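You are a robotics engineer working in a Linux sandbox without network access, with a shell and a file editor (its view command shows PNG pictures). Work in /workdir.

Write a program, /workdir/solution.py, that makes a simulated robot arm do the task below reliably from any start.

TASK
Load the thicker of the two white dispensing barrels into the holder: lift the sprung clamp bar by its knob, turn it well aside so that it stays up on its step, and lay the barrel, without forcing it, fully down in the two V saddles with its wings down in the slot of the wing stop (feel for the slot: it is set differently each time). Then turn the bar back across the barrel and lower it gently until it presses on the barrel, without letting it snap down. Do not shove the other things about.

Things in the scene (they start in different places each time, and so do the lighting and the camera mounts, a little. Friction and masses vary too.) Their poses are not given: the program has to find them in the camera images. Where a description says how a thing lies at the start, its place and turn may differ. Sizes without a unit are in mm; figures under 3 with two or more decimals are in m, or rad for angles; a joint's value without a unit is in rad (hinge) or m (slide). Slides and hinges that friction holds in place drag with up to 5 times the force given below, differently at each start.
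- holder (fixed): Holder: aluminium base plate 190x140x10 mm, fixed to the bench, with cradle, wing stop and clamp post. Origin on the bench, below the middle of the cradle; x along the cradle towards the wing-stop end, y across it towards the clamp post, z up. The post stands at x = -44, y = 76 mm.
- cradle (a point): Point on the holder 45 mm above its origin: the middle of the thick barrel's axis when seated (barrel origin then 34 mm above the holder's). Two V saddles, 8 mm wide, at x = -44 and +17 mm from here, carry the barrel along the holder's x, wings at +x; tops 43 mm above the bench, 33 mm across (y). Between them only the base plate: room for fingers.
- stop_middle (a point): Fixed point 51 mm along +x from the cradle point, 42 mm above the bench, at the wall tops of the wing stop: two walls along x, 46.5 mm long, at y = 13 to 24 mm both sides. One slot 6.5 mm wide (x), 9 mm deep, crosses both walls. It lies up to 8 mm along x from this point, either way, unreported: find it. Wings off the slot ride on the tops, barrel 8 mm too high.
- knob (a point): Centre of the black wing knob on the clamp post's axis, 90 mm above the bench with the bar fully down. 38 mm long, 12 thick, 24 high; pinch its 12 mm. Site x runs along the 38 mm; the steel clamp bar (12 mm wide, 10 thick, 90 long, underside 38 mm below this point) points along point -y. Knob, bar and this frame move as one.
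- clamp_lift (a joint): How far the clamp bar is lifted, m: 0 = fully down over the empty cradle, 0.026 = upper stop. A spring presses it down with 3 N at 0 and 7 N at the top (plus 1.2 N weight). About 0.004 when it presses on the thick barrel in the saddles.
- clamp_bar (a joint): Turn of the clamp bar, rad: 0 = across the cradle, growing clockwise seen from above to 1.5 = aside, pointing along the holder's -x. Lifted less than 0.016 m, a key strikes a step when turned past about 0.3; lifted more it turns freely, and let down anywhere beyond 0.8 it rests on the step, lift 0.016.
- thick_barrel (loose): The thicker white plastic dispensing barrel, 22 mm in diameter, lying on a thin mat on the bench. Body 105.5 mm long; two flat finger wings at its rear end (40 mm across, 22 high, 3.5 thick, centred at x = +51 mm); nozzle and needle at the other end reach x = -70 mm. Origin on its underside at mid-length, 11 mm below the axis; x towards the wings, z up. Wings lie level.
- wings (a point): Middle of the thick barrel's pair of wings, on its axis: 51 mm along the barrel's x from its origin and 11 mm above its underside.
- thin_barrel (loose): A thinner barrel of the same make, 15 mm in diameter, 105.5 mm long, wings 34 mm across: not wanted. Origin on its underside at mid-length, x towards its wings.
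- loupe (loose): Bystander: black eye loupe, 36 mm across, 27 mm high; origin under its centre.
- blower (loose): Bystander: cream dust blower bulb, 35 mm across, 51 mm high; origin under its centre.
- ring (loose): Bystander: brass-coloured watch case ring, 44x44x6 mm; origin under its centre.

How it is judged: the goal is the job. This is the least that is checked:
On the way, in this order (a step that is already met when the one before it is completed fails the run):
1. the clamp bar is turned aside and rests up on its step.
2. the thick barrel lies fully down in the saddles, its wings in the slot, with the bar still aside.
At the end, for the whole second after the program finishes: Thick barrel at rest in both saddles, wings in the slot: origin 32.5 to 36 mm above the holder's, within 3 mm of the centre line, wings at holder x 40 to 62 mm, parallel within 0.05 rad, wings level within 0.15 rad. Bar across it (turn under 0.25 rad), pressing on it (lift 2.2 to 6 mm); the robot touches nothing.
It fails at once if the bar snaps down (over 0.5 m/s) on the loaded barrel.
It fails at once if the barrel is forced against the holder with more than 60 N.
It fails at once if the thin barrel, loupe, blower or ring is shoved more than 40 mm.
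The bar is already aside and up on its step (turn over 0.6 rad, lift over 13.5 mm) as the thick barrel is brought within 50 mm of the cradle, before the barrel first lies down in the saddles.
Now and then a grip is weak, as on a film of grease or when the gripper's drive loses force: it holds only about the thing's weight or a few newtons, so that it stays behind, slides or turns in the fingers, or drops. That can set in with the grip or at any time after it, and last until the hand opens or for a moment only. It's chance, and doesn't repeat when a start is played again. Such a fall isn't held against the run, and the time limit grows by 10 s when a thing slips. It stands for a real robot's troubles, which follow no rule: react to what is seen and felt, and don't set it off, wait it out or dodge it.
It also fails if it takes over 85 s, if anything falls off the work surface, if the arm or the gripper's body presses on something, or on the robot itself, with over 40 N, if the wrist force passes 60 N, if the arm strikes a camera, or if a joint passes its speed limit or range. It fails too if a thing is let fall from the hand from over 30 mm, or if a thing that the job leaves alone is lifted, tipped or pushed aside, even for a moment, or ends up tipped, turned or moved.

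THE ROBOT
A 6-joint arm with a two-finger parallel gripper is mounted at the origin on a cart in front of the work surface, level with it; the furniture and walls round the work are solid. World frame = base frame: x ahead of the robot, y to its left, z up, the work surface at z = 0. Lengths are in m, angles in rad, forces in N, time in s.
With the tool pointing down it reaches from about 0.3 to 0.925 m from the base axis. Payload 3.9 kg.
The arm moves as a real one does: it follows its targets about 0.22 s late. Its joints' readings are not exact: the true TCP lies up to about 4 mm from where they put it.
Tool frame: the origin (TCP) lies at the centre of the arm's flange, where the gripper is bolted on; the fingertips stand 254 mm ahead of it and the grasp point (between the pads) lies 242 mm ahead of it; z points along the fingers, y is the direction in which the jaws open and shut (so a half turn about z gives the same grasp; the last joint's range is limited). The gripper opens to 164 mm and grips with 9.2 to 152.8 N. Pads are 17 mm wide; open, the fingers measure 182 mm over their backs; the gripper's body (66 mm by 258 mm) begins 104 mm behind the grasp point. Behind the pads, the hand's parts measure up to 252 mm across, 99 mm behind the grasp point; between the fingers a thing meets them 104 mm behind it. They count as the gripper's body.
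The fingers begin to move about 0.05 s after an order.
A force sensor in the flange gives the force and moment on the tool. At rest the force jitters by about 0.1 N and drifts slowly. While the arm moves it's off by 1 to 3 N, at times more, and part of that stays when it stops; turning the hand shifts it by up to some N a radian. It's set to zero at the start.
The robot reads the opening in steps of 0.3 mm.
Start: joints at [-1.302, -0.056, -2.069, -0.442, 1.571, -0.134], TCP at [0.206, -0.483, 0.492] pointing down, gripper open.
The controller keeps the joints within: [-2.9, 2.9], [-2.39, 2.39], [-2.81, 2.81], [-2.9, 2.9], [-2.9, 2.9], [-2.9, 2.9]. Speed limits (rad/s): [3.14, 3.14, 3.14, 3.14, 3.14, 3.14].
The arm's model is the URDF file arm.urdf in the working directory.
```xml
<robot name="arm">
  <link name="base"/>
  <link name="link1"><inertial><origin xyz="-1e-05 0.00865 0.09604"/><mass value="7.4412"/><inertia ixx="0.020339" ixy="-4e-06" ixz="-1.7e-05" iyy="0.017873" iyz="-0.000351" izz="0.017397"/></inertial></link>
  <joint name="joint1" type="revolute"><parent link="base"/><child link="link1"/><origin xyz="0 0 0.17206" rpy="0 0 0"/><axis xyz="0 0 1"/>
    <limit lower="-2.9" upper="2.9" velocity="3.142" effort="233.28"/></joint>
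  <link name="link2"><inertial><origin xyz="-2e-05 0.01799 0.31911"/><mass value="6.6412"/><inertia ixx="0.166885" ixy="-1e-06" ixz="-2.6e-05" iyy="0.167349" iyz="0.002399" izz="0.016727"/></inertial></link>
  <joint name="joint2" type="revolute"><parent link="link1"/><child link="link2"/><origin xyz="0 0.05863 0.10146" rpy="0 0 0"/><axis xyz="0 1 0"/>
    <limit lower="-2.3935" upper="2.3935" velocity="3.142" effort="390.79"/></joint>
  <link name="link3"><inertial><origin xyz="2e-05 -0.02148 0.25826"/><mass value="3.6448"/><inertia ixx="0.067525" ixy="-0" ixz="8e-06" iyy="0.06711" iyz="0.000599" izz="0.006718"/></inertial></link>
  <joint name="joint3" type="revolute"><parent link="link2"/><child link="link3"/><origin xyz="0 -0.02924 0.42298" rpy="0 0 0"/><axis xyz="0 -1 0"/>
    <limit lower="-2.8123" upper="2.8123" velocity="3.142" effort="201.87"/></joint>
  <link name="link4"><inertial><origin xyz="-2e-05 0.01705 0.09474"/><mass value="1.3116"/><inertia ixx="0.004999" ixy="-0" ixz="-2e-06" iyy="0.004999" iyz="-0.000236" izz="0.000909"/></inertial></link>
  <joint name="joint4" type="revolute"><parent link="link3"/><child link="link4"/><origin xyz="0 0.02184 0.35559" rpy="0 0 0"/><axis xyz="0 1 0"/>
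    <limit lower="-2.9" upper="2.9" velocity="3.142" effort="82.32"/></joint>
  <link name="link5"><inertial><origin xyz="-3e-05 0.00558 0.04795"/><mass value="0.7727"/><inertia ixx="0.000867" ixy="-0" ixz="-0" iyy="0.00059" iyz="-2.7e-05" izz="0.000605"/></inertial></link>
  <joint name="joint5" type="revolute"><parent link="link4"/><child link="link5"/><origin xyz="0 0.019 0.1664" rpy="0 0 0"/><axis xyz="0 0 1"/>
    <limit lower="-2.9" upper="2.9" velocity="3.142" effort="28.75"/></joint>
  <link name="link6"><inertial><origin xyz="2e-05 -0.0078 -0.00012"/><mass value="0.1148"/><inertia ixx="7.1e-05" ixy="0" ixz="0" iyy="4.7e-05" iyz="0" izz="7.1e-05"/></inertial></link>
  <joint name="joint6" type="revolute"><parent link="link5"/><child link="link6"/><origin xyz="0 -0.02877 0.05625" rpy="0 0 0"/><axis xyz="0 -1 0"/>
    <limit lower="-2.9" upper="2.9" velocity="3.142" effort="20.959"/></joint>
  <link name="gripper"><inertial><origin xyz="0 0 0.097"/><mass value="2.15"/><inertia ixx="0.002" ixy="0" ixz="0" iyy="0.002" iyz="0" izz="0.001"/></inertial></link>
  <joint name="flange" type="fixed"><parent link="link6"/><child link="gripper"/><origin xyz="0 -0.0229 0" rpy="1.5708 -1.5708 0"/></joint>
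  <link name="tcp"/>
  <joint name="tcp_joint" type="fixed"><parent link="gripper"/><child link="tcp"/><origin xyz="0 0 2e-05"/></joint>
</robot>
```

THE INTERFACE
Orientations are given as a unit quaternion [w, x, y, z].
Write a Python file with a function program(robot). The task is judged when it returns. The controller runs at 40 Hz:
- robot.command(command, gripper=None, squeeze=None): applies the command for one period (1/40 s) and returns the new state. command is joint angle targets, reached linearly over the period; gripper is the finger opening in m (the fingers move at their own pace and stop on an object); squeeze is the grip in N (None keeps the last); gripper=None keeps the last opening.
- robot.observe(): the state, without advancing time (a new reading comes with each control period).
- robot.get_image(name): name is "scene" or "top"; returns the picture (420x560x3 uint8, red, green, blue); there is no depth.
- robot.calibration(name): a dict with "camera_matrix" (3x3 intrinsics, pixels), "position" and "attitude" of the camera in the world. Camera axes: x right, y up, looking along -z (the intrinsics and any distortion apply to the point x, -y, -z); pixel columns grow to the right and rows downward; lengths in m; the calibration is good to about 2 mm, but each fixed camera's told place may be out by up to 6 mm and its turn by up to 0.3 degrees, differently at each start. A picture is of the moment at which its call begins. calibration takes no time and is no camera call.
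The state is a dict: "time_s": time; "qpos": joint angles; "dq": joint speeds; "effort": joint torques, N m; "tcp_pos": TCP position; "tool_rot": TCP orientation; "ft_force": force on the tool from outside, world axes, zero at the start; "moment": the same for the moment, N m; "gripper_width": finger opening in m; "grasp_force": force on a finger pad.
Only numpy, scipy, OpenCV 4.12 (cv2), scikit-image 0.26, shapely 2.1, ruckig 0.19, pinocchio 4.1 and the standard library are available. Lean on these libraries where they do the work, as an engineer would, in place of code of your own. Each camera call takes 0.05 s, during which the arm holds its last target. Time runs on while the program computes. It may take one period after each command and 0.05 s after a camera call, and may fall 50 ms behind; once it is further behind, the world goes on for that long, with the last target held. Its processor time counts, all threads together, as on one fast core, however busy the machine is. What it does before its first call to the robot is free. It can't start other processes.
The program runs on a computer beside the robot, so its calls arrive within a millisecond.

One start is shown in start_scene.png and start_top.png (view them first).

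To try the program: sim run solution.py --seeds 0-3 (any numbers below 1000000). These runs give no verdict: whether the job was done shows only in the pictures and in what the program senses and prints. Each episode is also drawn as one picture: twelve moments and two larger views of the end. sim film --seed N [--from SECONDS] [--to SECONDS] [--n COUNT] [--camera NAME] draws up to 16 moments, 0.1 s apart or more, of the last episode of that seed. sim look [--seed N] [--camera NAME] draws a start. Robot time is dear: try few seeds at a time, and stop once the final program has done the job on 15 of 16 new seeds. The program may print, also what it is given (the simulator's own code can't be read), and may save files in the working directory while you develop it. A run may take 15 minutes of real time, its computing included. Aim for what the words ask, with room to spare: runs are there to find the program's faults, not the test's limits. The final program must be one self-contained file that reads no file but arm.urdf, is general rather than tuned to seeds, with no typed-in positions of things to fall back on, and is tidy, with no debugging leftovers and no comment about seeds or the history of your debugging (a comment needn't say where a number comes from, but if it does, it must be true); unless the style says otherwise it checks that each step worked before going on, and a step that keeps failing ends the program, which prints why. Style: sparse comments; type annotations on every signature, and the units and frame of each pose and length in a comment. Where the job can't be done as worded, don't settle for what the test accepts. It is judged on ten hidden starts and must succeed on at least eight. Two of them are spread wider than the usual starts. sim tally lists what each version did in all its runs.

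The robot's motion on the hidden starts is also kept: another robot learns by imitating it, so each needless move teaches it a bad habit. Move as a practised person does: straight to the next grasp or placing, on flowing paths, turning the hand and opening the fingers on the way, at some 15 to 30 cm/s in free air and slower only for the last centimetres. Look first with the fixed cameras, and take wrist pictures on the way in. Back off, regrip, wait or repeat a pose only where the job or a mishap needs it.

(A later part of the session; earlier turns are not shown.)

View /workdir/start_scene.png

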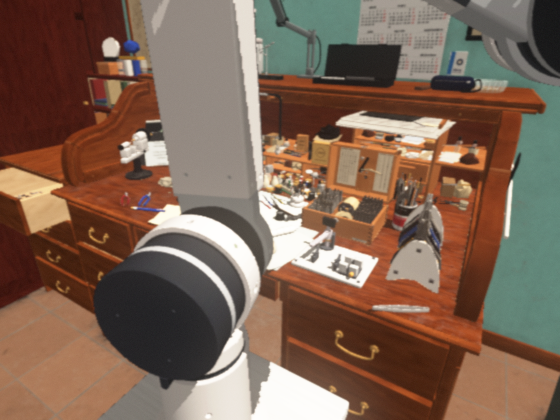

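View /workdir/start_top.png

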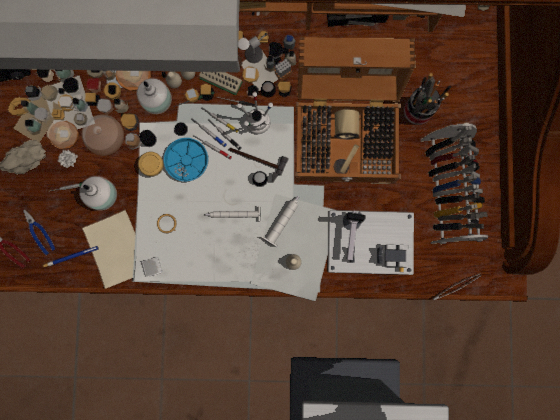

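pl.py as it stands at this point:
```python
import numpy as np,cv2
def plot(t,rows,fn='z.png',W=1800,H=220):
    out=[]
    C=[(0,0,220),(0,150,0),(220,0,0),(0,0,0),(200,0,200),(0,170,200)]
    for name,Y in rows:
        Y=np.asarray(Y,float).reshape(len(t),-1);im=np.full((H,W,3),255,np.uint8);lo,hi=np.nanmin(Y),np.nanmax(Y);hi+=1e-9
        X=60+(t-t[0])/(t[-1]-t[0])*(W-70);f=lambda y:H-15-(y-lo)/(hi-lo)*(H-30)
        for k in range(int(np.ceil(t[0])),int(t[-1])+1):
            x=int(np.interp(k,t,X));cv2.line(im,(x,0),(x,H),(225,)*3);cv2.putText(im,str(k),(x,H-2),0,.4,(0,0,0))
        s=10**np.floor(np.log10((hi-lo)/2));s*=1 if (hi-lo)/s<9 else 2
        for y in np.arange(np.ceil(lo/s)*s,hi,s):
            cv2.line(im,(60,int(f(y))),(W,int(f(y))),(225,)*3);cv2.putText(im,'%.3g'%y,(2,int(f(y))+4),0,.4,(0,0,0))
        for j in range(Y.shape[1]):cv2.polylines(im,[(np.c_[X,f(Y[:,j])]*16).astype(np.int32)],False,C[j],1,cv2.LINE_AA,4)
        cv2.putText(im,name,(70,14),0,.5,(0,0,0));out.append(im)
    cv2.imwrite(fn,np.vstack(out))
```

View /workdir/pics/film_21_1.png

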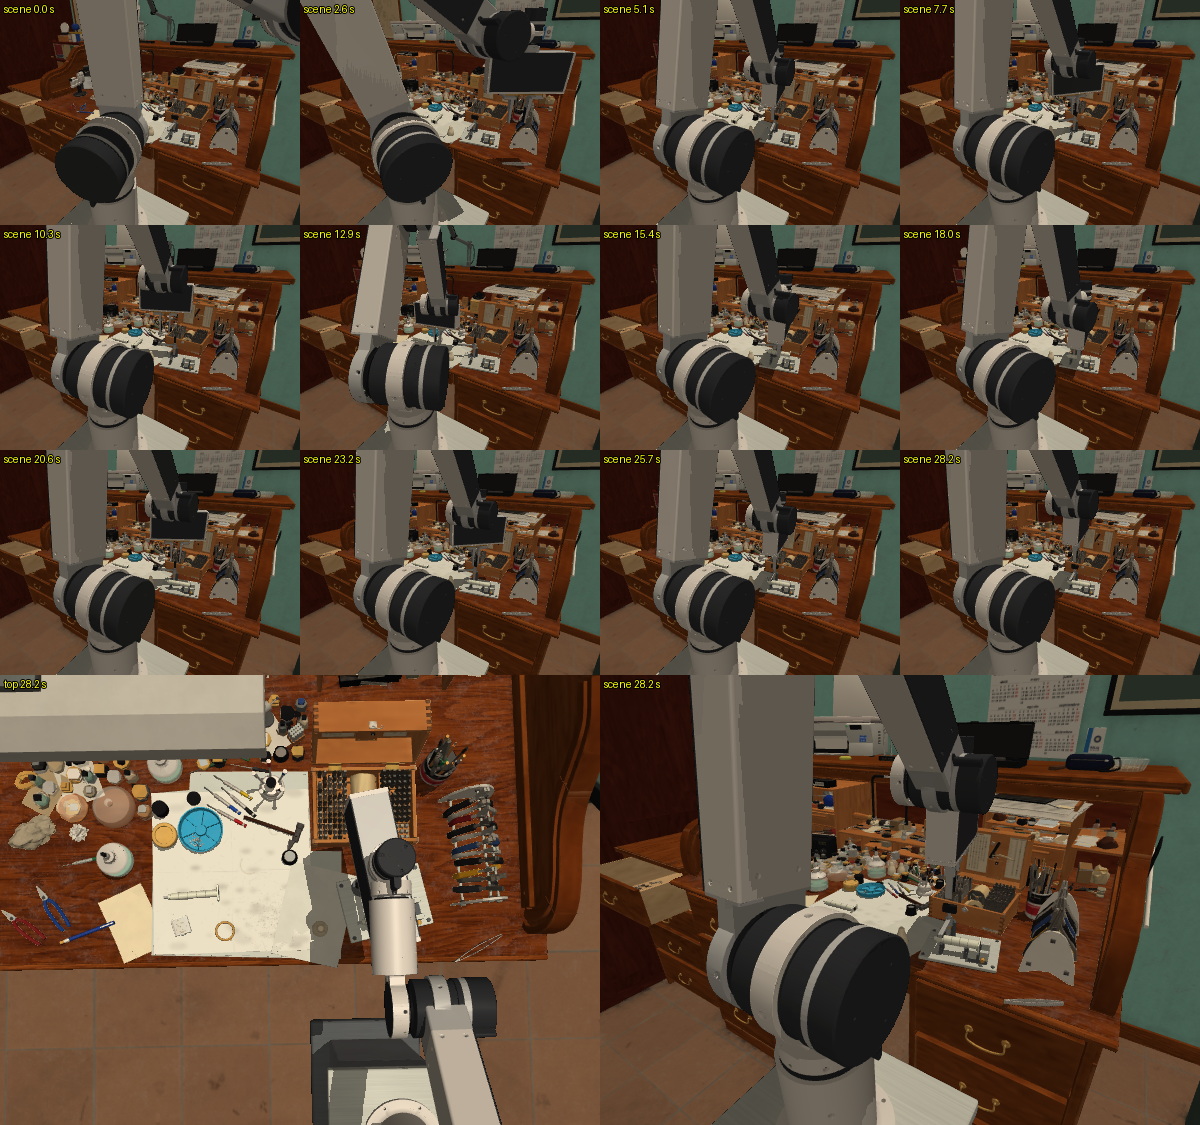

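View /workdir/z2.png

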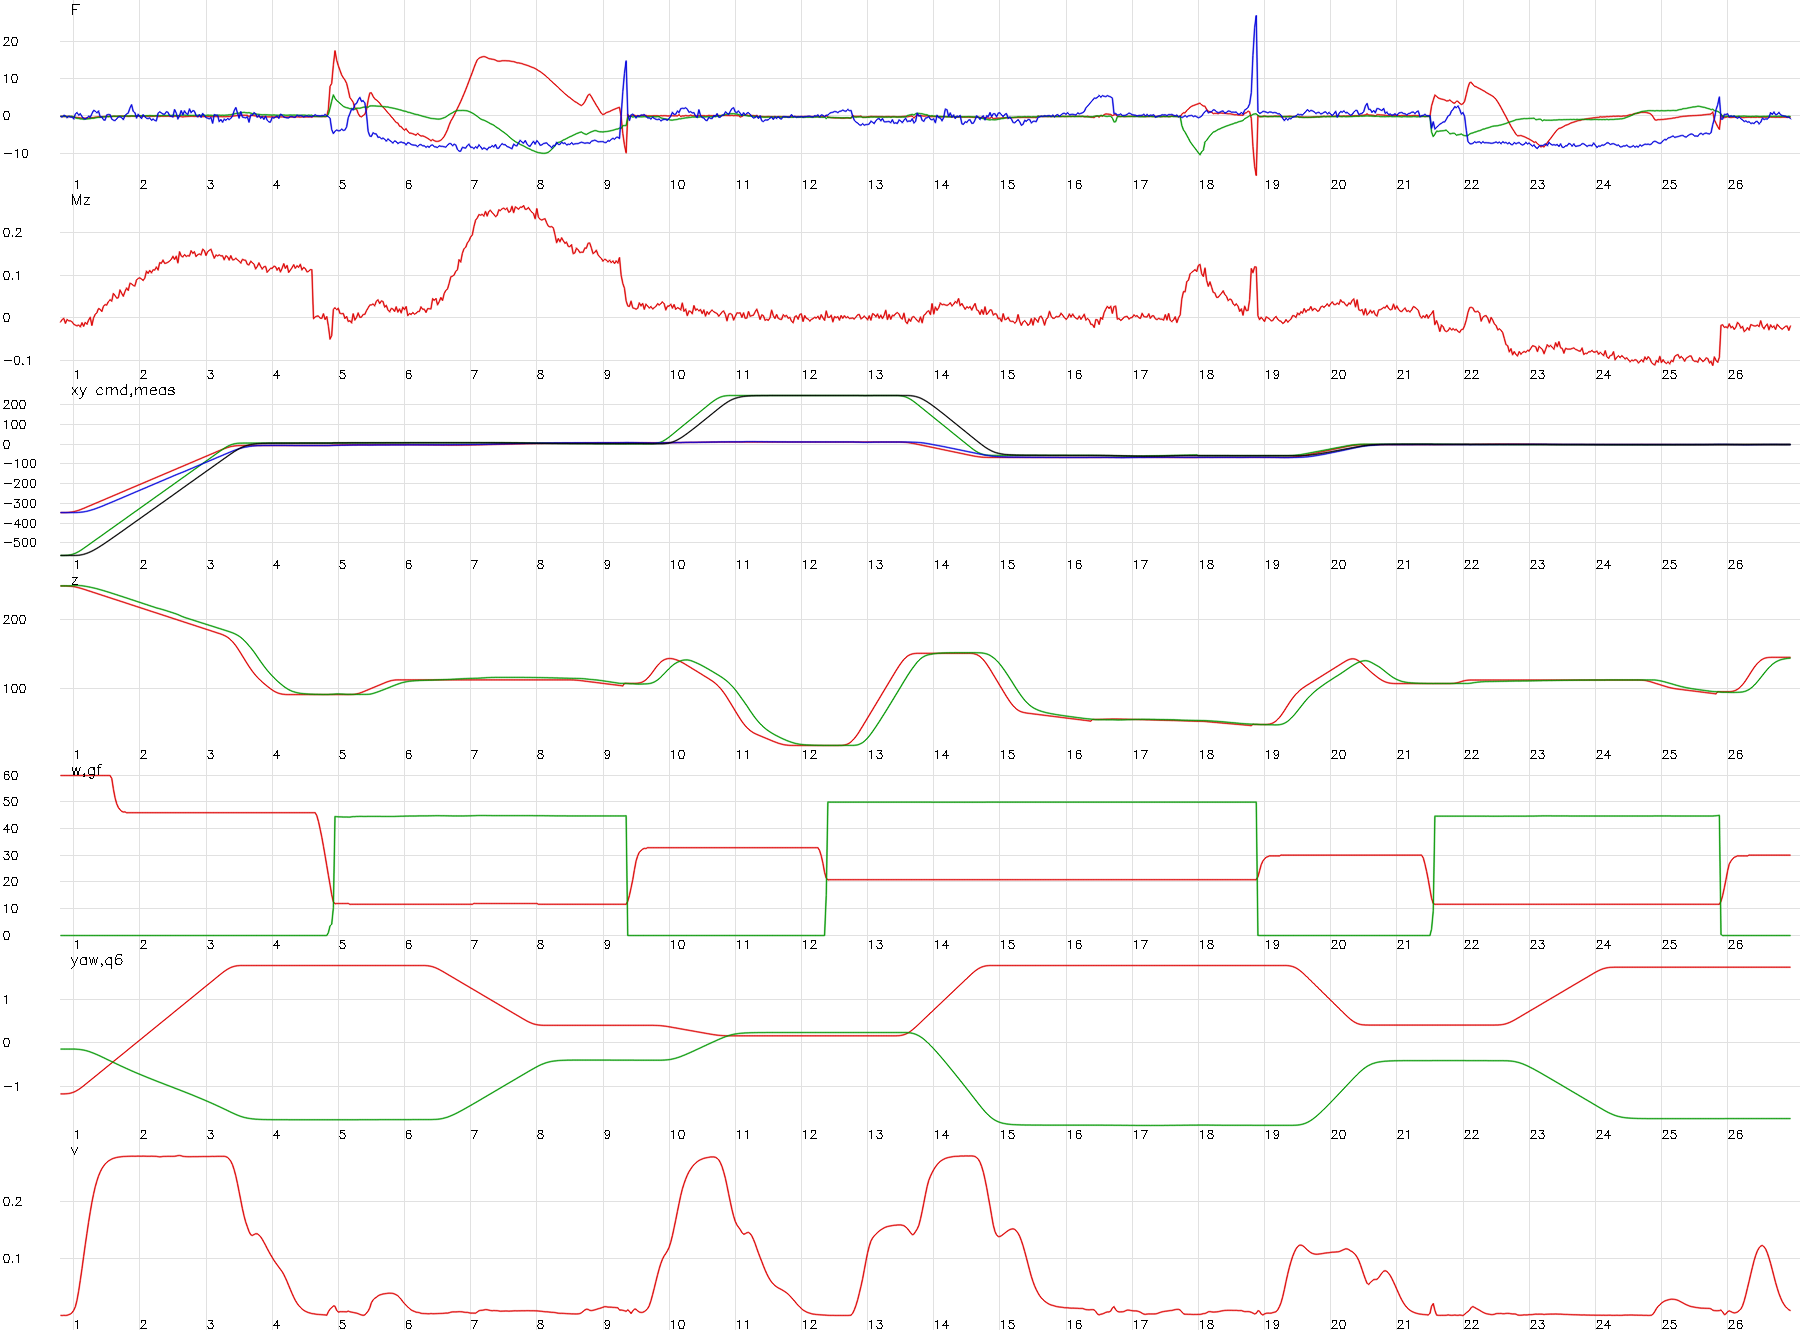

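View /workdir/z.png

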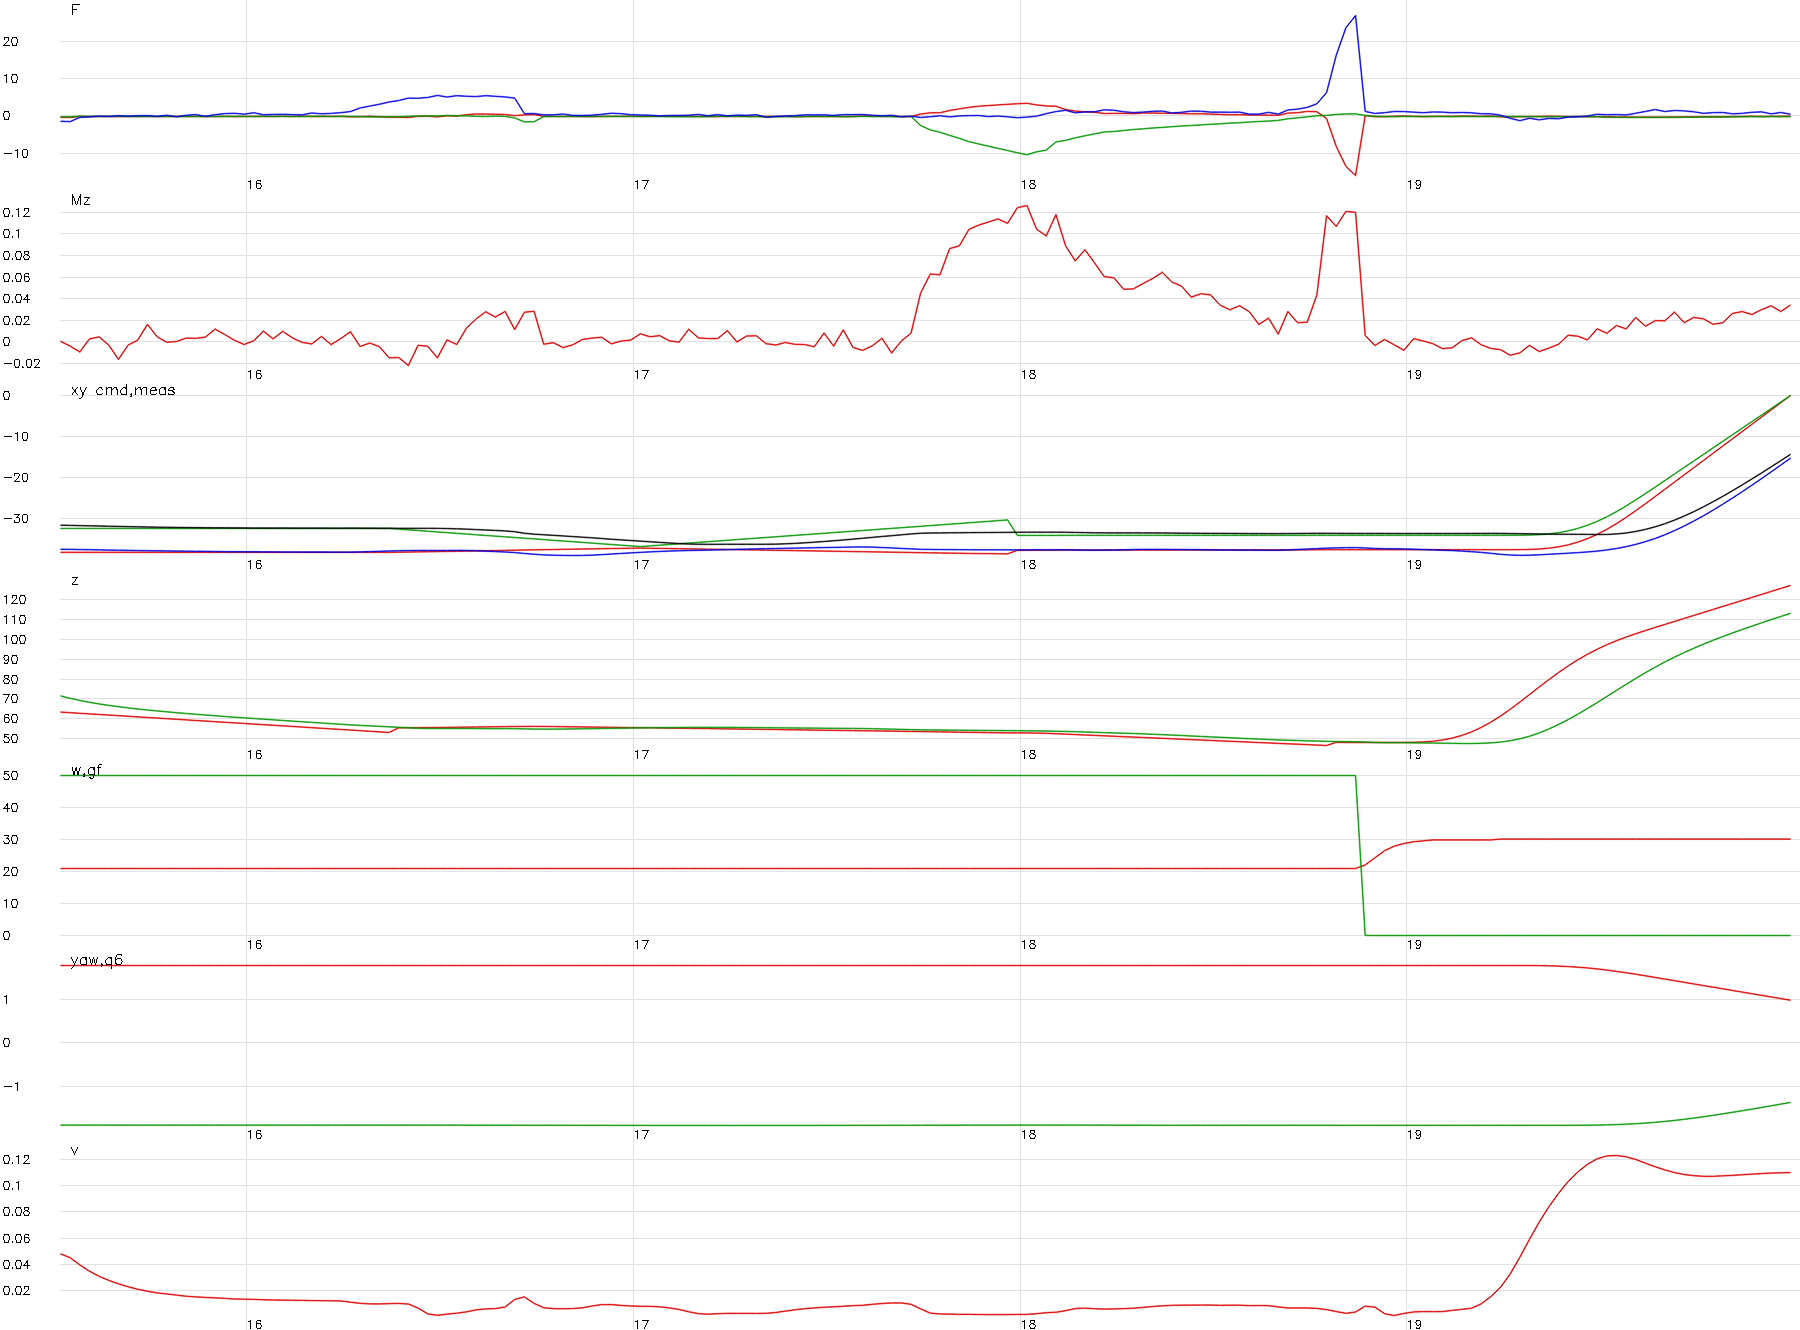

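```bash
cd /workdir; cat > an.py <<'E'
import pickle,sys;from pl import *
from scipy.spatial.transform import Rotation as R
rows=[]
for sd in sys.argv[1:]:
  L,IM=pickle.load(open(f'data/r{sd}.pkl','rb'))
  g=lambda k:np.array([l[k] for l in L]);t=g('time_s');x=g('x')
  Rm=R.from_quat(g('tool_rot'),scalar_first=True).as_matrix();p=g('tcp_pos')+Rm[:,:,2]*.242
  M=g('moment');F=np.c_[-M[:,1]/.242,M[:,0]/.242,g('ft_force')[:,2],M[:,2]]-g('zero')
  m=(np.abs(g('gripper_width')-.012)<.001)&(g('grasp_force')>30)
  n=Rm[:,:2,1];tt=Rm[:,:2,0];Fn=(F[:,:2]*n).sum(1)
  A=np.c_[n,Fn][m];b=(n*p[:,:2]).sum(1)[m];s=np.linalg.lstsq(A,b,rcond=None)[0]
  print(sd,s*1e3,np.std(A@s-b)*1e3)
  m1=m&(t<12)
  for mm in(m1,m&~m1): print(' plain',(np.linalg.lstsq(n[mm],(n*p[:,:2]).sum(1)[mm],rcond=None)[0]-s[:2])*1e3)
  d=p[:,:2]-s[:2]
  rows=[('n,t',np.c_[(d*n).sum(1),(d*tt).sum(1)][m]*1e3),('Fn,Ft,Fz',np.c_[Fn,(F[:,:2]*tt).sum(1),F[:,2]][m]),('z',np.c_[x[:,2],p[:,2]][m]*1e3),('yaw',x[m,3]),('xy',(np.c_[x[:,:2],p[:,:2]]-np.tile(s[:2],2))[m]*1e3)]
  plot(np.arange(m.sum())/40,rows)
E
python an.py 0 1
```

View /workdir/z.png

```text
0 [ 5.67649300e+02  2.97987031e+01 -9.91123450e-02] 0.10405398974053998
 plain [ 0.26076792 -0.11028538]
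 plain [-0.01481366 -0.06527911]
1 [ 5.50700024e+02  7.91277100e+01 -1.15790344e-01] 0.13527904632948784
 plain [-0.61811396  1.06516356]
 plain [0.08651673 0.26560997]
```

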